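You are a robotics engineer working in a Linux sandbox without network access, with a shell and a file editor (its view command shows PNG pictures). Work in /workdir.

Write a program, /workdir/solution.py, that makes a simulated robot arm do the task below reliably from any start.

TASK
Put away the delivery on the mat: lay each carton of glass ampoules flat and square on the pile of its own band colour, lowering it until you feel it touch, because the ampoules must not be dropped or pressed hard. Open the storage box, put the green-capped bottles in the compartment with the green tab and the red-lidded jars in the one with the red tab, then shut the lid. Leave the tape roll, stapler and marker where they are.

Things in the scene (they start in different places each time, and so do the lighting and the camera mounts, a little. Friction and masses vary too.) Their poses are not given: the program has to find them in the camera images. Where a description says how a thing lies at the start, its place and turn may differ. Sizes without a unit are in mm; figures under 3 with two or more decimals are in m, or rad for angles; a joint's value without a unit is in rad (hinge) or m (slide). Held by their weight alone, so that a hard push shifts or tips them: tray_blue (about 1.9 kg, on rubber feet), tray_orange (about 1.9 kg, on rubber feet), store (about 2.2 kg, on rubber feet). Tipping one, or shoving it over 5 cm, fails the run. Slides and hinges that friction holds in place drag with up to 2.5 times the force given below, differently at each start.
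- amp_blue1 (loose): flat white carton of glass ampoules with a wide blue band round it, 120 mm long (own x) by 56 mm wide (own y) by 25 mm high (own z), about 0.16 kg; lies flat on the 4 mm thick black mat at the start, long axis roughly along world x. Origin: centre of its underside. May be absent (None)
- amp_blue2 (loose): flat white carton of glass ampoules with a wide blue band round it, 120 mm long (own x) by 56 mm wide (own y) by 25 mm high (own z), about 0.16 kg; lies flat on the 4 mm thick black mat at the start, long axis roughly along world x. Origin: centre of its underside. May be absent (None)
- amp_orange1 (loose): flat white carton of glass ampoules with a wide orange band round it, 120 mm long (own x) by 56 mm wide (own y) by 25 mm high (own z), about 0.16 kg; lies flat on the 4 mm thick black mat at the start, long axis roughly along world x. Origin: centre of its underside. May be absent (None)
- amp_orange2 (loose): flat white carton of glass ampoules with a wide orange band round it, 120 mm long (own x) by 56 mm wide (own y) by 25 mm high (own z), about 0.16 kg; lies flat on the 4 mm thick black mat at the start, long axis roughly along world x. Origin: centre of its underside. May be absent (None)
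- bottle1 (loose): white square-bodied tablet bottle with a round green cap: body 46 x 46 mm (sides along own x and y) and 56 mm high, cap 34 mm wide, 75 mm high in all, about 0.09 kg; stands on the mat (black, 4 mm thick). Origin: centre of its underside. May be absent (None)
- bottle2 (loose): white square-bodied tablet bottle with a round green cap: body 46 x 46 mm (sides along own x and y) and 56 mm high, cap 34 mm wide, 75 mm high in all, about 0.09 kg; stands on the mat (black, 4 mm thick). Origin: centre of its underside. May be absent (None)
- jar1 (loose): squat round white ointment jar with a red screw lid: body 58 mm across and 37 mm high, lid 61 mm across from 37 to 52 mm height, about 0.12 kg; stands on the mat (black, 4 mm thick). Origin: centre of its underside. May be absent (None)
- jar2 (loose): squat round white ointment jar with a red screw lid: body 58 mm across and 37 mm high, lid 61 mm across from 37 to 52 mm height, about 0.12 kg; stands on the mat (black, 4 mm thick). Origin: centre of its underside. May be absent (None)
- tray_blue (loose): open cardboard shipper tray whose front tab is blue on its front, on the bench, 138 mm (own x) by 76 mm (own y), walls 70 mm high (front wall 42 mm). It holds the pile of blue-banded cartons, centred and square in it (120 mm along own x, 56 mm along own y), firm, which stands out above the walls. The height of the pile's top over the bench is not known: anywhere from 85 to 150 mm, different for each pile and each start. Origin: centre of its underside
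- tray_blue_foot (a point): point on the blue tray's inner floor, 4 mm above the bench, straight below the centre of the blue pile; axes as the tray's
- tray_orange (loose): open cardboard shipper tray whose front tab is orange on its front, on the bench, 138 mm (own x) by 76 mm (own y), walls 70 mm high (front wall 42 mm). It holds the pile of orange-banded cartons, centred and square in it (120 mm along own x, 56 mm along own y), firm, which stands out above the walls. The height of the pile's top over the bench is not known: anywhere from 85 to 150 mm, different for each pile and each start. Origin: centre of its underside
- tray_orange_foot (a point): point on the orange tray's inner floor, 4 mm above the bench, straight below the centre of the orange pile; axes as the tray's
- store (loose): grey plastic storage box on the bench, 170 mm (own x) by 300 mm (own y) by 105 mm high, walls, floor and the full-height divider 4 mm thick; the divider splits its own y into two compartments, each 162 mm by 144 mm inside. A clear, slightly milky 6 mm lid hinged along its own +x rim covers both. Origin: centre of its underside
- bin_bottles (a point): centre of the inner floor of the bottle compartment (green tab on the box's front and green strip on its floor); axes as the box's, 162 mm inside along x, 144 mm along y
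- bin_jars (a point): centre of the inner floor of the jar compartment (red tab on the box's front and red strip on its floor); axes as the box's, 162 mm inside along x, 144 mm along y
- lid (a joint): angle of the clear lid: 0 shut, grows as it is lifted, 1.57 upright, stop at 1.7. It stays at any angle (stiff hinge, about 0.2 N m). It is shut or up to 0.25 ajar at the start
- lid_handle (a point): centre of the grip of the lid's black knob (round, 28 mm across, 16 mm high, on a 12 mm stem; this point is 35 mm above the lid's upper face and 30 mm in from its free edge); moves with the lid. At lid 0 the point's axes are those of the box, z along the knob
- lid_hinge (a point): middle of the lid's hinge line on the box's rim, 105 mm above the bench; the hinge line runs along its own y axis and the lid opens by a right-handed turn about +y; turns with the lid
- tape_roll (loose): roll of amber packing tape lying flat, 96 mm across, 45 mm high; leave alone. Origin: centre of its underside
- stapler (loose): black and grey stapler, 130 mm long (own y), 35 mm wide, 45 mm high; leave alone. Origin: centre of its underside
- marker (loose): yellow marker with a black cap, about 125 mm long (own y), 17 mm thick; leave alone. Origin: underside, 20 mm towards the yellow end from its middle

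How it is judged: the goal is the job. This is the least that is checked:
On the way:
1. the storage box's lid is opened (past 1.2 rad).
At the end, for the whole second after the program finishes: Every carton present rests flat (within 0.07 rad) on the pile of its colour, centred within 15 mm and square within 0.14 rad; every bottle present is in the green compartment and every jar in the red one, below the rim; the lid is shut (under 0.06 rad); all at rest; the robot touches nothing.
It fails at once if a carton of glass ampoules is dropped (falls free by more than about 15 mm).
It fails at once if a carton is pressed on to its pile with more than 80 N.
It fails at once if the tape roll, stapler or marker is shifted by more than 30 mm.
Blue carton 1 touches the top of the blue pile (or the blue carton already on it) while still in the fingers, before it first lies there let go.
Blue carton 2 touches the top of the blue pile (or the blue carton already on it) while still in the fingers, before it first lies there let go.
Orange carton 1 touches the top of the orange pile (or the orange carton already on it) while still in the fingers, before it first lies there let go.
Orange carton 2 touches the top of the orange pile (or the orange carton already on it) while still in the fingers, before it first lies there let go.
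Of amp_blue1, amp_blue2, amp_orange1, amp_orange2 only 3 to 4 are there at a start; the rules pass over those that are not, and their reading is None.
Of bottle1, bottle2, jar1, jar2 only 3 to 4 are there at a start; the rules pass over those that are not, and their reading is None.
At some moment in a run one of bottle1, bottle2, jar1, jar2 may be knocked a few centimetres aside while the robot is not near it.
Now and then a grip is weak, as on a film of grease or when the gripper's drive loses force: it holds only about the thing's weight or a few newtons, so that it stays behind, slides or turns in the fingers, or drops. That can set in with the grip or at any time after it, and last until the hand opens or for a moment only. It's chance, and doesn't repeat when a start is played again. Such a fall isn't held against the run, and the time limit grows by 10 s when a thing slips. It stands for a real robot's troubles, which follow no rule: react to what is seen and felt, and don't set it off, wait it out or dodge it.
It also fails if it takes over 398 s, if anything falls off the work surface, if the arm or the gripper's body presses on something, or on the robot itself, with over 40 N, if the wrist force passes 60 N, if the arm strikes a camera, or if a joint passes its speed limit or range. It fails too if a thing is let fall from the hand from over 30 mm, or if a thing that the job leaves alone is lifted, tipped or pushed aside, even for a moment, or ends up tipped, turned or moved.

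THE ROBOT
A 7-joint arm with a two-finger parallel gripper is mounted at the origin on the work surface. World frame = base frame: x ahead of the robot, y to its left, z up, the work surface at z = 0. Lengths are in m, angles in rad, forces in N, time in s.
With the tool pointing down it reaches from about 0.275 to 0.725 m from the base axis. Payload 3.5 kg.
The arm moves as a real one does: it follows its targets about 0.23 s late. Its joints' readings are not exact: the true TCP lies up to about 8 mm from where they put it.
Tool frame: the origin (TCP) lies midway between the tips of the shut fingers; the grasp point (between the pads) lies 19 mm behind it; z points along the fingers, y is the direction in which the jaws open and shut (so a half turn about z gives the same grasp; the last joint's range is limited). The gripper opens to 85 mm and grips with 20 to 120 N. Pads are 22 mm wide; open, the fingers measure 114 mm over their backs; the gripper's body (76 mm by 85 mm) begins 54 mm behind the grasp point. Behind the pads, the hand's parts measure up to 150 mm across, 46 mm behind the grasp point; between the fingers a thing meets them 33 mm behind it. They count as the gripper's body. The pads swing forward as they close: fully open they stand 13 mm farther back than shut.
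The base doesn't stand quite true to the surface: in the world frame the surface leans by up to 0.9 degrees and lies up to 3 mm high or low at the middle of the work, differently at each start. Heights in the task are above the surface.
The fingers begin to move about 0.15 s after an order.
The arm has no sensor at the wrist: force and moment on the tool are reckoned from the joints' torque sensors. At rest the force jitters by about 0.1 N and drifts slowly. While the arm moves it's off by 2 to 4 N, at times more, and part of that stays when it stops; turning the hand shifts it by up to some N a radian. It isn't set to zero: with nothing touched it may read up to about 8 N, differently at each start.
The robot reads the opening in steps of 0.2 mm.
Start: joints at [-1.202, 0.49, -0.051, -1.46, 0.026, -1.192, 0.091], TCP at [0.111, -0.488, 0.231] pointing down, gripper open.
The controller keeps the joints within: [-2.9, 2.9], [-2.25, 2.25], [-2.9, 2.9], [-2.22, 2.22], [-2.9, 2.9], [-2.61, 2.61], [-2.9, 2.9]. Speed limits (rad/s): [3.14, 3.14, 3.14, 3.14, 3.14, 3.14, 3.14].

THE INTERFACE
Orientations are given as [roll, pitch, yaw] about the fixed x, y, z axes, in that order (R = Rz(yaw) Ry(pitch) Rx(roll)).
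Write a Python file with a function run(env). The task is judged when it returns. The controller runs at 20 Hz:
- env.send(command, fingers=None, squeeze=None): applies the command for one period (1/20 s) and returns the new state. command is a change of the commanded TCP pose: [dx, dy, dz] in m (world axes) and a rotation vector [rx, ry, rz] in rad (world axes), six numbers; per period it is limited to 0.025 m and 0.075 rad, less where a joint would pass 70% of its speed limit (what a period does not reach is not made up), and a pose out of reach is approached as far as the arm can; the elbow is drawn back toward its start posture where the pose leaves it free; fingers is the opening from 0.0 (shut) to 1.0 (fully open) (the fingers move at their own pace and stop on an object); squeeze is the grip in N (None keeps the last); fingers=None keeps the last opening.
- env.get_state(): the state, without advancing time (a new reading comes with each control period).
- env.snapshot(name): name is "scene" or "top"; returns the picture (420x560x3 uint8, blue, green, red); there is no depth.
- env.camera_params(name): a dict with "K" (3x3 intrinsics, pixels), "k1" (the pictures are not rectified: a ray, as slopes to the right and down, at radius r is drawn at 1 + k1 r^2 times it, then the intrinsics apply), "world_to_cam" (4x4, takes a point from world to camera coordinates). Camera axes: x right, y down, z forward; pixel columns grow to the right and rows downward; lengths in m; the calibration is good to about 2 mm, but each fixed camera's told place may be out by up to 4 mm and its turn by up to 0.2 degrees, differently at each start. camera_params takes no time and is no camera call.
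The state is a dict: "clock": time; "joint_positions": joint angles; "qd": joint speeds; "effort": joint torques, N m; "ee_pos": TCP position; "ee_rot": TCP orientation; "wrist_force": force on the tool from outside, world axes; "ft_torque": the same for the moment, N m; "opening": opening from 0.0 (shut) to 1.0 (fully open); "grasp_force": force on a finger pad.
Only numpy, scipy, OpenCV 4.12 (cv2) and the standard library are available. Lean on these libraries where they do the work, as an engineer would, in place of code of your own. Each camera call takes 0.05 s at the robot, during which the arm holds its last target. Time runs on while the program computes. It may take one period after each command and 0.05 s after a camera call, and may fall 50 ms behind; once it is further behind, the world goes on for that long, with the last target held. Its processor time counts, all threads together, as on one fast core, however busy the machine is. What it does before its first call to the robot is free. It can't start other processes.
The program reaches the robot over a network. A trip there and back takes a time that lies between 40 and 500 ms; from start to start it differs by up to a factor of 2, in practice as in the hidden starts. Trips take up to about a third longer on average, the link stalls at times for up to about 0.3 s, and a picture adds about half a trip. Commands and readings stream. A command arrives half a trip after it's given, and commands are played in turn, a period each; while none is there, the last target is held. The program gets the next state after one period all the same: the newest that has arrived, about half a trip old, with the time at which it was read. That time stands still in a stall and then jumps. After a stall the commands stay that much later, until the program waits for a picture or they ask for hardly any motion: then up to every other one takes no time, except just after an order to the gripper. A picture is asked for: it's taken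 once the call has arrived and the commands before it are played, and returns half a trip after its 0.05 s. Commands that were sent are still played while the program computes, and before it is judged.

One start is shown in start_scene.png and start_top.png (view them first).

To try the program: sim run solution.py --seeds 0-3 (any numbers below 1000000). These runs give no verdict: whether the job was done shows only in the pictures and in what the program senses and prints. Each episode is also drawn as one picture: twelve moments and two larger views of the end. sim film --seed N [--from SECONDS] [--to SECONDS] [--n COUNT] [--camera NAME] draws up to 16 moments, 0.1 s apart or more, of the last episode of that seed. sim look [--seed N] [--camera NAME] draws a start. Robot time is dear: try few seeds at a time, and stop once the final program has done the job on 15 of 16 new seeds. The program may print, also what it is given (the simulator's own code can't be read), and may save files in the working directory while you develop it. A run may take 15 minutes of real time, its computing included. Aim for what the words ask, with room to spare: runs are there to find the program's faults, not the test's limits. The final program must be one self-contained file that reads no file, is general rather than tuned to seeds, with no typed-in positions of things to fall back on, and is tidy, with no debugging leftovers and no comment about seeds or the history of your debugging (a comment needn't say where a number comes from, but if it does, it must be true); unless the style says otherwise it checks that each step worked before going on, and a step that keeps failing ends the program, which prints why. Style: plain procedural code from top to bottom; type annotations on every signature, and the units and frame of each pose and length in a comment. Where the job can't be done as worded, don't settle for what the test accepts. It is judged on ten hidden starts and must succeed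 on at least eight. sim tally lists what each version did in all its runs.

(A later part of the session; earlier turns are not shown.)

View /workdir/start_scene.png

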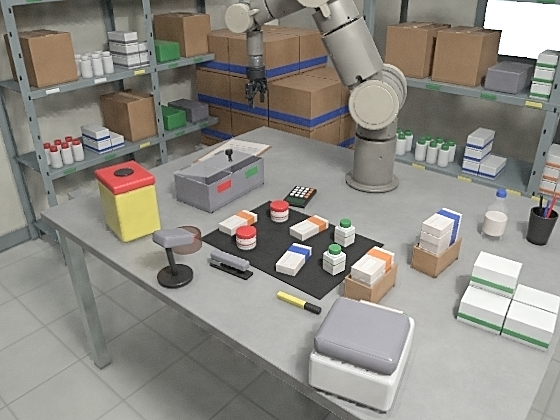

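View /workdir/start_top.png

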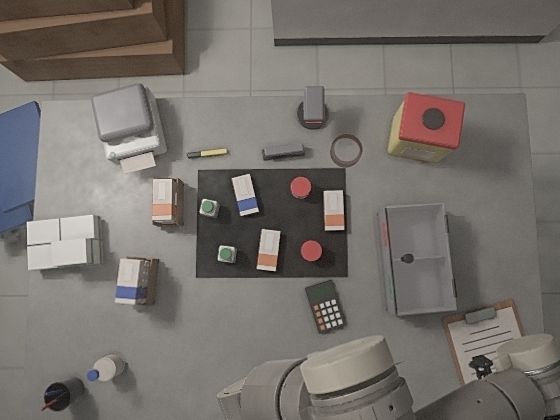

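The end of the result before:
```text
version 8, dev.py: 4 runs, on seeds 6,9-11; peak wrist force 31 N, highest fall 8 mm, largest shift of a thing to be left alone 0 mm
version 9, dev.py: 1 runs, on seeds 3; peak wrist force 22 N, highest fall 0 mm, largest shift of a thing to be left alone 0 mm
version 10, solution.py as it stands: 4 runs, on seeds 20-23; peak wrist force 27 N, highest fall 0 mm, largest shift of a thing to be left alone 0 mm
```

```bash
cd /workdir && sim run solution.py --seeds 24-27; sim tally | tail -1
```

```text
seed 24: ran (243.31 s, 14.46 s of it while the program computed)
  peaks (forces smoothed over 0.04 s; joint_speed as a share of its limit): {'wrist_N': 19.15, 'joint_speed': 0.59}
  printed:
     17 s: mat felt 3.3 mm above where it was seen
     21 s: fingertips seen [-6.8  8.7] mm from their told place
     26 s: fingertips seen [2.2 8.5] mm from their told place
     44 s: the lid stands at 1.594 rad
     46 s: stowing a bottle
     64 s: touch felt 0.9 mm above the expected height
     67 s: stowing a bottle
     87 s: touch felt 0.1 mm above the expected height
     91 s: stowing a jar
    110 s: touch felt 0.8 mm above the expected height
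    114 s: stowing a jar
    134 s: touch felt 0.6 mm above the expected height
    161 s: the lid stands at -0.005 rad
    162 s: taking a carton to the blue pile
    173 s: it slipped out of the fingers
    175 s: taking a carton to the blue pile
    193 s: touch felt 0.1 mm above the expected height
    196 s: it lies 0.3 mm and 0.008 rad off the pile
    196 s: taking a carton to the blue pile
    213 s: touch felt 0.2 mm above the expected height
    217 s: it lies 1.8 mm and 0.007 rad off the pile
    217 s: taking a carton to the orange pile
    237 s: touch felt -0.1 mm above the expected height
    240 s: it lies 2.2 mm and 0.004 rad off the pile
    240 s: everything is put away
seed 25: ran (249.24 s, 14.6 s of it while the program computed)
  peaks (forces smoothed over 0.04 s; joint_speed as a share of its limit): {'wrist_N': 19.99, 'joint_speed': 0.63}
  printed:
     18 s: mat felt 2.2 mm above where it was seen
     22 s: fingertips seen [-5.8  3.5] mm from their told place
     27 s: fingertips seen [0.5 0.9] mm from their told place
     45 s: the lid stands at 1.605 rad
     46 s: stowing a bottle
     65 s: touch felt 1.5 mm above the expected height
     69 s: stowing a bottle
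     86 s: touch felt 6.9 mm above the expected height
     90 s: stowing a jar
    108 s: touch felt 1.6 mm above the expected height
    112 s: stowing a jar
    131 s: touch felt 1.9 mm above the expected height
    157 s: the lid stands at -0.002 rad
    159 s: taking a carton to the blue pile
    176 s: touch felt 1.3 mm above the expected height
    180 s: it lies 2.2 mm and 0.008 rad off the pile
    180 s: taking a carton to the blue pile
    197 s: touch felt 0.1 mm above the expected height
    201 s: it lies 0.6 mm and 0.007 rad off the pile
    201 s: taking a carton to the orange pile
    220 s: touch felt -0.8 mm above the expected height
    223 s: it lies 1.6 mm and 0.007 rad off the pile
    223 s: taking a carton to the orange pile
    243 s: touch felt -0.7 mm above the expected height
    246 s: it lies 1.1 mm and 0.006 rad off the pile
    246 s: everything is put away
seed 26: ran (262.1 s, 14.03 s of it while the program computed)
  peaks (forces smoothed over 0.04 s; joint_speed as a share of its limit): {'wrist_N': 32.56, 'joint_speed': 0.58}
  printed:
     19 s: mat felt -1.0 mm above where it was seen
     23 s: fingertips seen [-4.   2.2] mm from their told place
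     29 s: fingertips seen [0.7 5.2] mm from their told place
     47 s: the lid stands at 1.582 rad
     49 s: stowing a bottle
     69 s: touch felt 1.0 mm above the expected height
     73 s: stowing a bottle
     93 s: touch felt 1.3 mm above the expected height
     97 s: stowing a jar
    122 s: touch felt -10.5 mm above the expected height
    126 s: stowing a jar
    147 s: touch felt 1.7 mm above the expected height
    175 s: the lid stands at -0.006 rad
    177 s: taking a carton to the blue pile
    197 s: touch felt 0.6 mm above the expected height
    200 s: it lies 1.8 mm and 0.006 rad off the pile
    200 s: taking a carton to the orange pile
    210 s: it slipped out of the fingers
    212 s: taking a carton to the orange pile
    231 s: touch felt -2.5 mm above the expected height
    234 s: it lies 2.2 mm and 0.001 rad off the pile
    234 s: taking a carton to the blue pile
    255 s: touch felt -1.7 mm above the expected height
    259 s: it lies 0.5 mm and 0.000 rad off the pile
    259 s: everything is put away
seed 27: ran (218.84 s, 11.68 s of it while the program computed)
  peaks (forces smoothed over 0.04 s; joint_speed as a share of its limit): {'wrist_N': 21.63, 'joint_speed': 0.55}
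  printed:
     17 s: mat felt 4.4 mm above where it was seen
     21 s: fingertips seen [-3.9  1.2] mm from their told place
     26 s: fingertips seen [ 8.8 -0.5] mm from their told place
     44 s: the lid stands at 1.613 rad
     46 s: stowing a bottle
     63 s: touch felt 1.9 mm above the expected height
     67 s: stowing a bottle
     85 s: touch felt 2.5 mm above the expected height
     88 s: stowing a jar
    109 s: touch felt 2.2 mm above the expected height
    136 s: the lid stands at -0.005 rad
    137 s: taking a carton to the orange pile
    156 s: touch felt -0.3 mm above the expected height
    159 s: it lies 5.2 mm and 0.002 rad off the pile
    159 s: taking a carton to the blue pile
    177 s: touch felt -0.5 mm above the expected height
    180 s: it lies 4.3 mm and 0.010 rad off the pile
    180 s: taking a carton to the orange pile
    189 s: it slipped out of the fingers
    193 s: taking a carton to the orange pile
    212 s: touch felt -2.2 mm above the expected height
    215 s: it lies 2.9 mm and 0.001 rad off the pile
    215 s: everything is put away
seed 24 drawn, picture: /workdir/pics/film_36_24.png
seed 25 drawn, picture: /workdir/pics/film_36_25.png
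seed 26 drawn, picture: /workdir/pics/film_36_26.png
seed 27 drawn, picture: /workdir/pics/film_36_27.png
4 run
version 10, solution.py as it stands: 8 runs, on seeds 20-27; peak wrist force 33 N, highest fall 1 mm, largest shift of a thing to be left alone 0 mm
```

View /workdir/pics/film_36_24.png

View /workdir/pics/film_36_25.png

View /workdir/pics/film_36_26.png

View /workdir/pics/film_36_27.png

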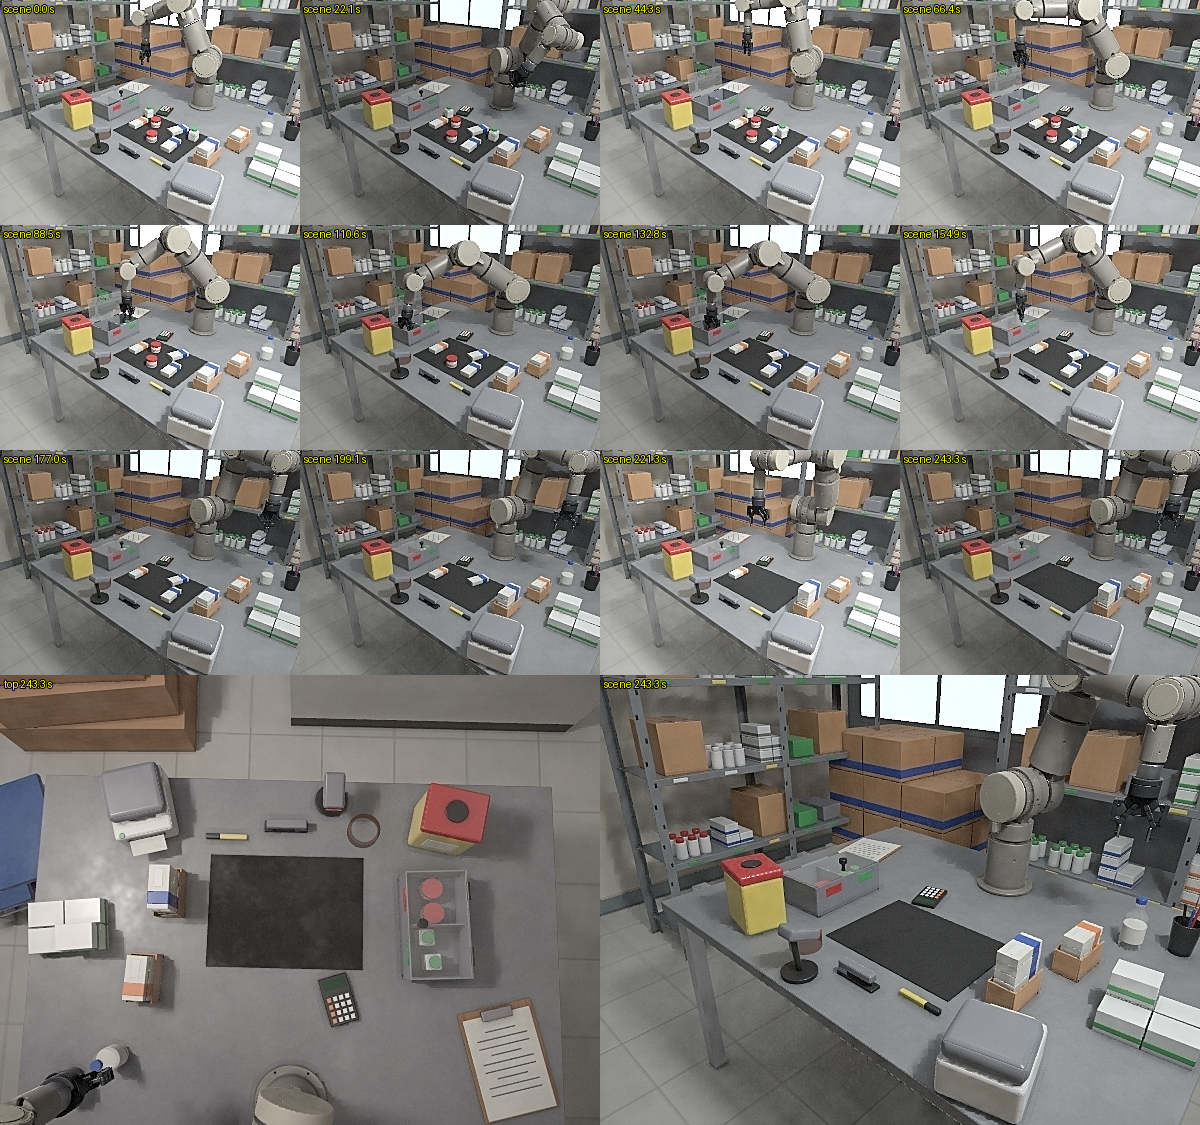

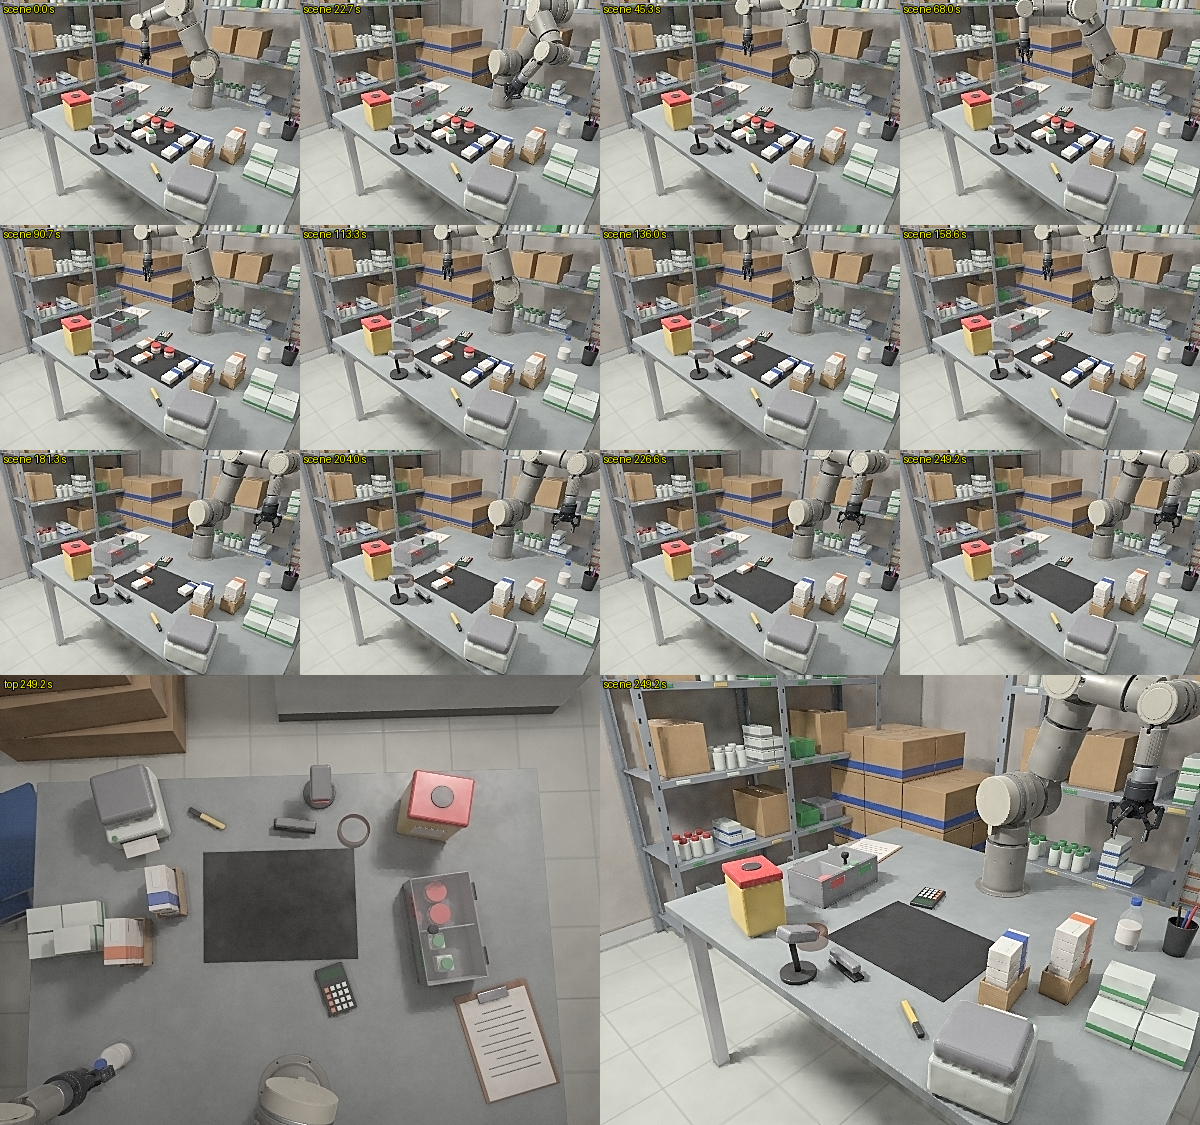

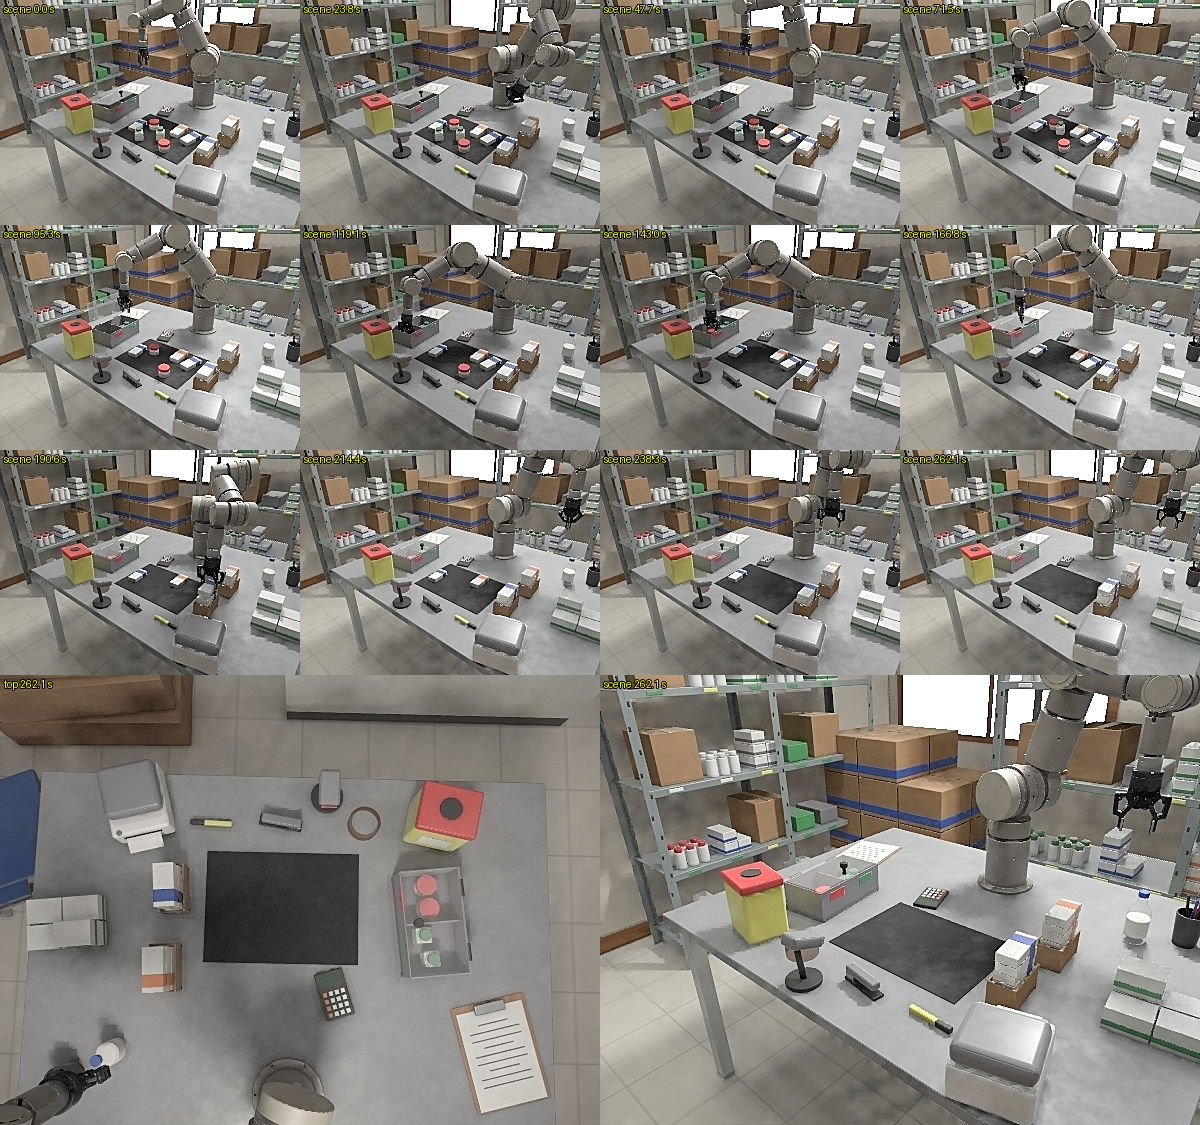

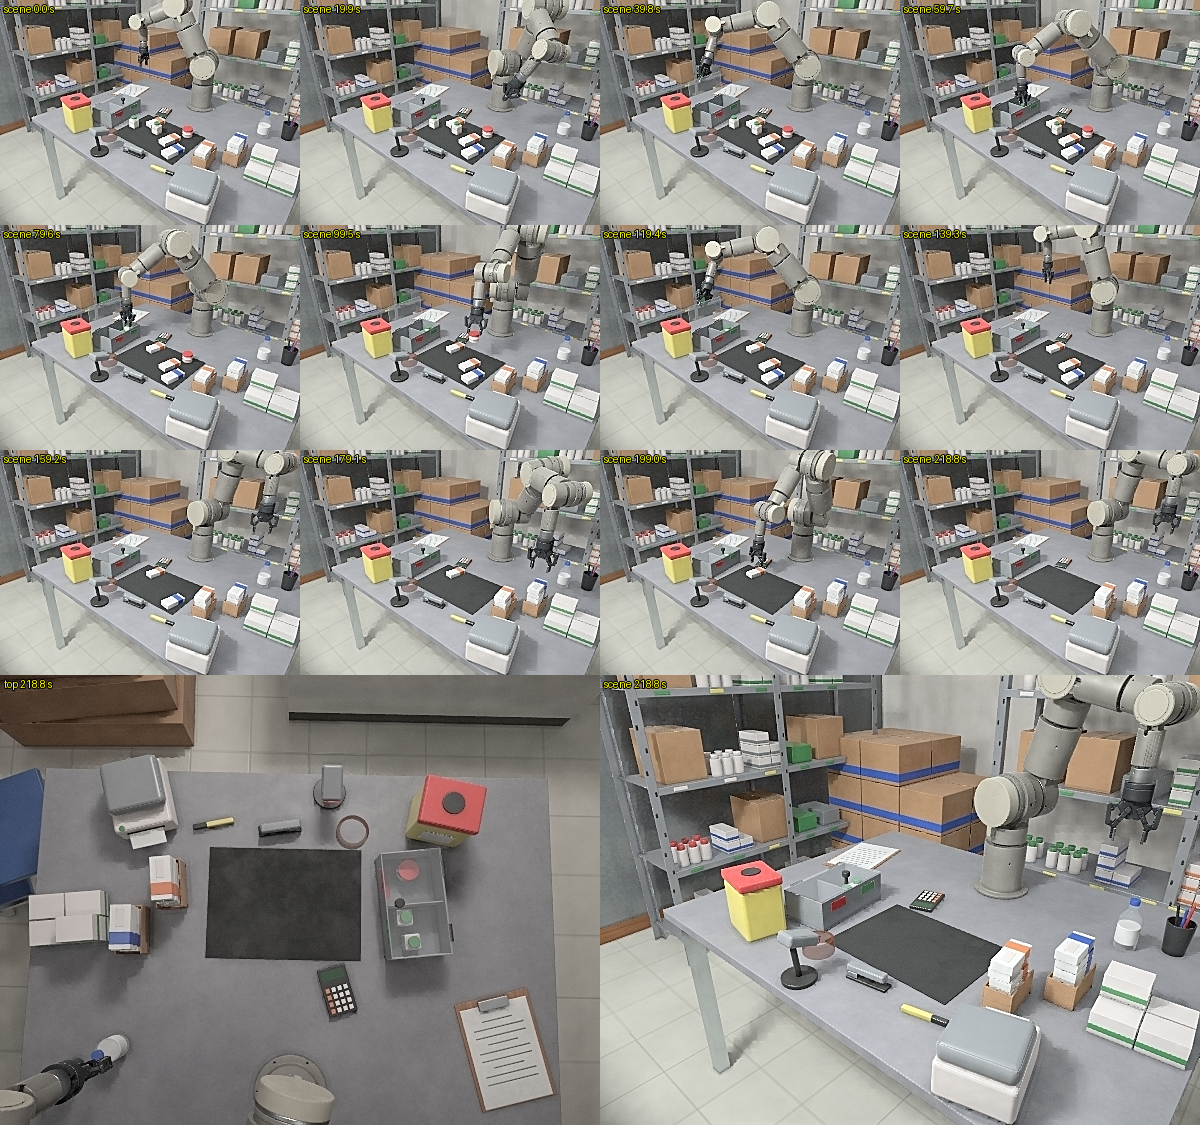

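```bash
cd /workdir && sim run solution.py --seeds 28-31; sim tally | tail -1
```

```text
seed 28: ran (267.42 s, 16.02 s of it while the program computed)
  peaks (forces smoothed over 0.04 s; joint_speed as a share of its limit): {'wrist_N': 24.41, 'joint_speed': 0.56}
  printed:
     17 s: mat felt 4.7 mm above where it was seen
     23 s: fingertips seen [-5.6  6.2] mm from their told place
     28 s: fingertips seen [3.6 5.4] mm from their told place
     47 s: the lid stands at 1.635 rad
     48 s: stowing a bottle
     67 s: touch felt 1.1 mm above the expected height
     71 s: stowing a bottle
     91 s: touch felt 0.3 mm above the expected height
     95 s: stowing a jar
    116 s: touch felt 0.9 mm above the expected height
    120 s: stowing a jar
    140 s: touch felt 4.5 mm above the expected height
    168 s: the lid stands at -0.006 rad
    170 s: taking a carton to the orange pile
    189 s: touch felt -0.1 mm above the expected height
    192 s: it lies 1.4 mm and 0.006 rad off the pile
    192 s: taking a carton to the blue pile
    212 s: touch felt 0.3 mm above the expected height
    216 s: it lies 0.6 mm and 0.011 rad off the pile
    216 s: taking a carton to the blue pile
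    236 s: touch felt 0.2 mm above the expected height
    240 s: it lies 1.1 mm and 0.006 rad off the pile
    240 s: taking a carton to the orange pile
    260 s: touch felt -1.4 mm above the expected height
    264 s: it lies 0.4 mm and 0.004 rad off the pile
    264 s: everything is put away
seed 29: ran (211.42 s, 10.59 s of it while the program computed)
  peaks (forces smoothed over 0.04 s; joint_speed as a share of its limit): {'wrist_N': 25.64, 'joint_speed': 0.61}
  printed:
     18 s: mat felt 1.7 mm above where it was seen
     22 s: fingertips seen [-4.5  2.5] mm from their told place
     27 s: fingertips seen [5.8 3.4] mm from their told place
     44 s: the lid stands at 1.608 rad
     46 s: stowing a bottle
     65 s: touch felt 1.3 mm above the expected height
     69 s: stowing a bottle
     89 s: touch felt 1.1 mm above the expected height
     93 s: stowing a jar
    112 s: touch felt 1.0 mm above the expected height
    140 s: the lid stands at -0.004 rad
    142 s: taking a carton to the orange pile
    159 s: touch felt 5.1 mm above the expected height
    162 s: it lies 1.5 mm and 0.005 rad off the pile
    162 s: taking a carton to the orange pile
    181 s: touch felt 0.4 mm above the expected height
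    184 s: it lies 1.5 mm and 0.009 rad off the pile
    184 s: taking a carton to the blue pile
    205 s: touch felt -0.5 mm above the expected height
    208 s: it lies 2.1 mm and 0.006 rad off the pile
    208 s: everything is put away
seed 30: ran (209.88 s, 10.76 s of it while the program computed)
  peaks (forces smoothed over 0.04 s; joint_speed as a share of its limit): {'wrist_N': 24.69, 'joint_speed': 0.56}
  printed:
     18 s: mat felt 0.1 mm above where it was seen
     22 s: fingertips seen [-3.6  2.5] mm from their told place
     27 s: fingertips seen [1.4 4.4] mm from their told place
     45 s: the lid stands at 1.591 rad
     47 s: stowing a bottle
     66 s: touch felt 0.1 mm above the expected height
     70 s: stowing a jar
     90 s: touch felt -0.7 mm above the expected height
     94 s: stowing a jar
    114 s: touch felt 1.8 mm above the expected height
    141 s: the lid stands at 0.005 rad
    143 s: taking a carton to the blue pile
    159 s: touch felt 4.1 mm above the expected height
    162 s: it lies 0.7 mm and 0.010 rad off the pile
    162 s: taking a carton to the blue pile
    181 s: touch felt -0.7 mm above the expected height
    184 s: it lies 0.9 mm and 0.004 rad off the pile
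    184 s: taking a carton to the orange pile
    203 s: touch felt 1.9 mm above the expected height
    207 s: it lies 1.9 mm and 0.008 rad off the pile
    207 s: everything is put away
seed 31: ran (234.67 s, 12.82 s of it while the program computed)
  peaks (forces smoothed over 0.04 s; joint_speed as a share of its limit): {'wrist_N': 29.78, 'joint_speed': 0.56}
  printed:
     18 s: mat felt 3.0 mm above where it was seen
     23 s: fingertips seen [5.1 5.5] mm from their told place
     28 s: fingertips seen [10.1  4.2] mm from their told place
     46 s: the lid stands at 1.599 rad
     48 s: stowing a bottle
     67 s: touch felt 3.2 mm above the expected height
     71 s: stowing a jar
     90 s: touch felt 2.4 mm above the expected height
     94 s: stowing a jar
    111 s: touch felt 6.4 mm above the expected height
    140 s: the lid stands at -0.008 rad
    141 s: taking a carton to the blue pile
    160 s: touch felt 0.5 mm above the expected height
    163 s: it lies 1.3 mm and 0.011 rad off the pile
    163 s: taking a carton to the orange pile
    182 s: touch felt -0.2 mm above the expected height
    185 s: it lies 1.4 mm and 0.007 rad off the pile
    185 s: taking a carton to the orange pile
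    204 s: touch felt -0.8 mm above the expected height
    207 s: it lies 1.7 mm and 0.009 rad off the pile
    207 s: taking a carton to the blue pile
    228 s: touch felt -2.4 mm above the expected height
    231 s: it lies 1.6 mm and 0.007 rad off the pile
    231 s: everything is put away
seed 28 drawn, picture: /workdir/pics/film_40_28.png
seed 29 drawn, picture: /workdir/pics/film_40_29.png
seed 30 drawn, picture: /workdir/pics/film_40_30.png
seed 31 drawn, picture: /workdir/pics/film_40_31.png
4 run
version 10, solution.py as it stands: 12 runs, on seeds 20-31; peak wrist force 33 N, highest fall 1 mm, largest shift of a thing to be left alone 0 mm
```

View /workdir/pics/film_40_28.png

View /workdir/pics/film_40_29.png

View /workdir/pics/film_40_30.png

View /workdir/pics/film_40_31.png

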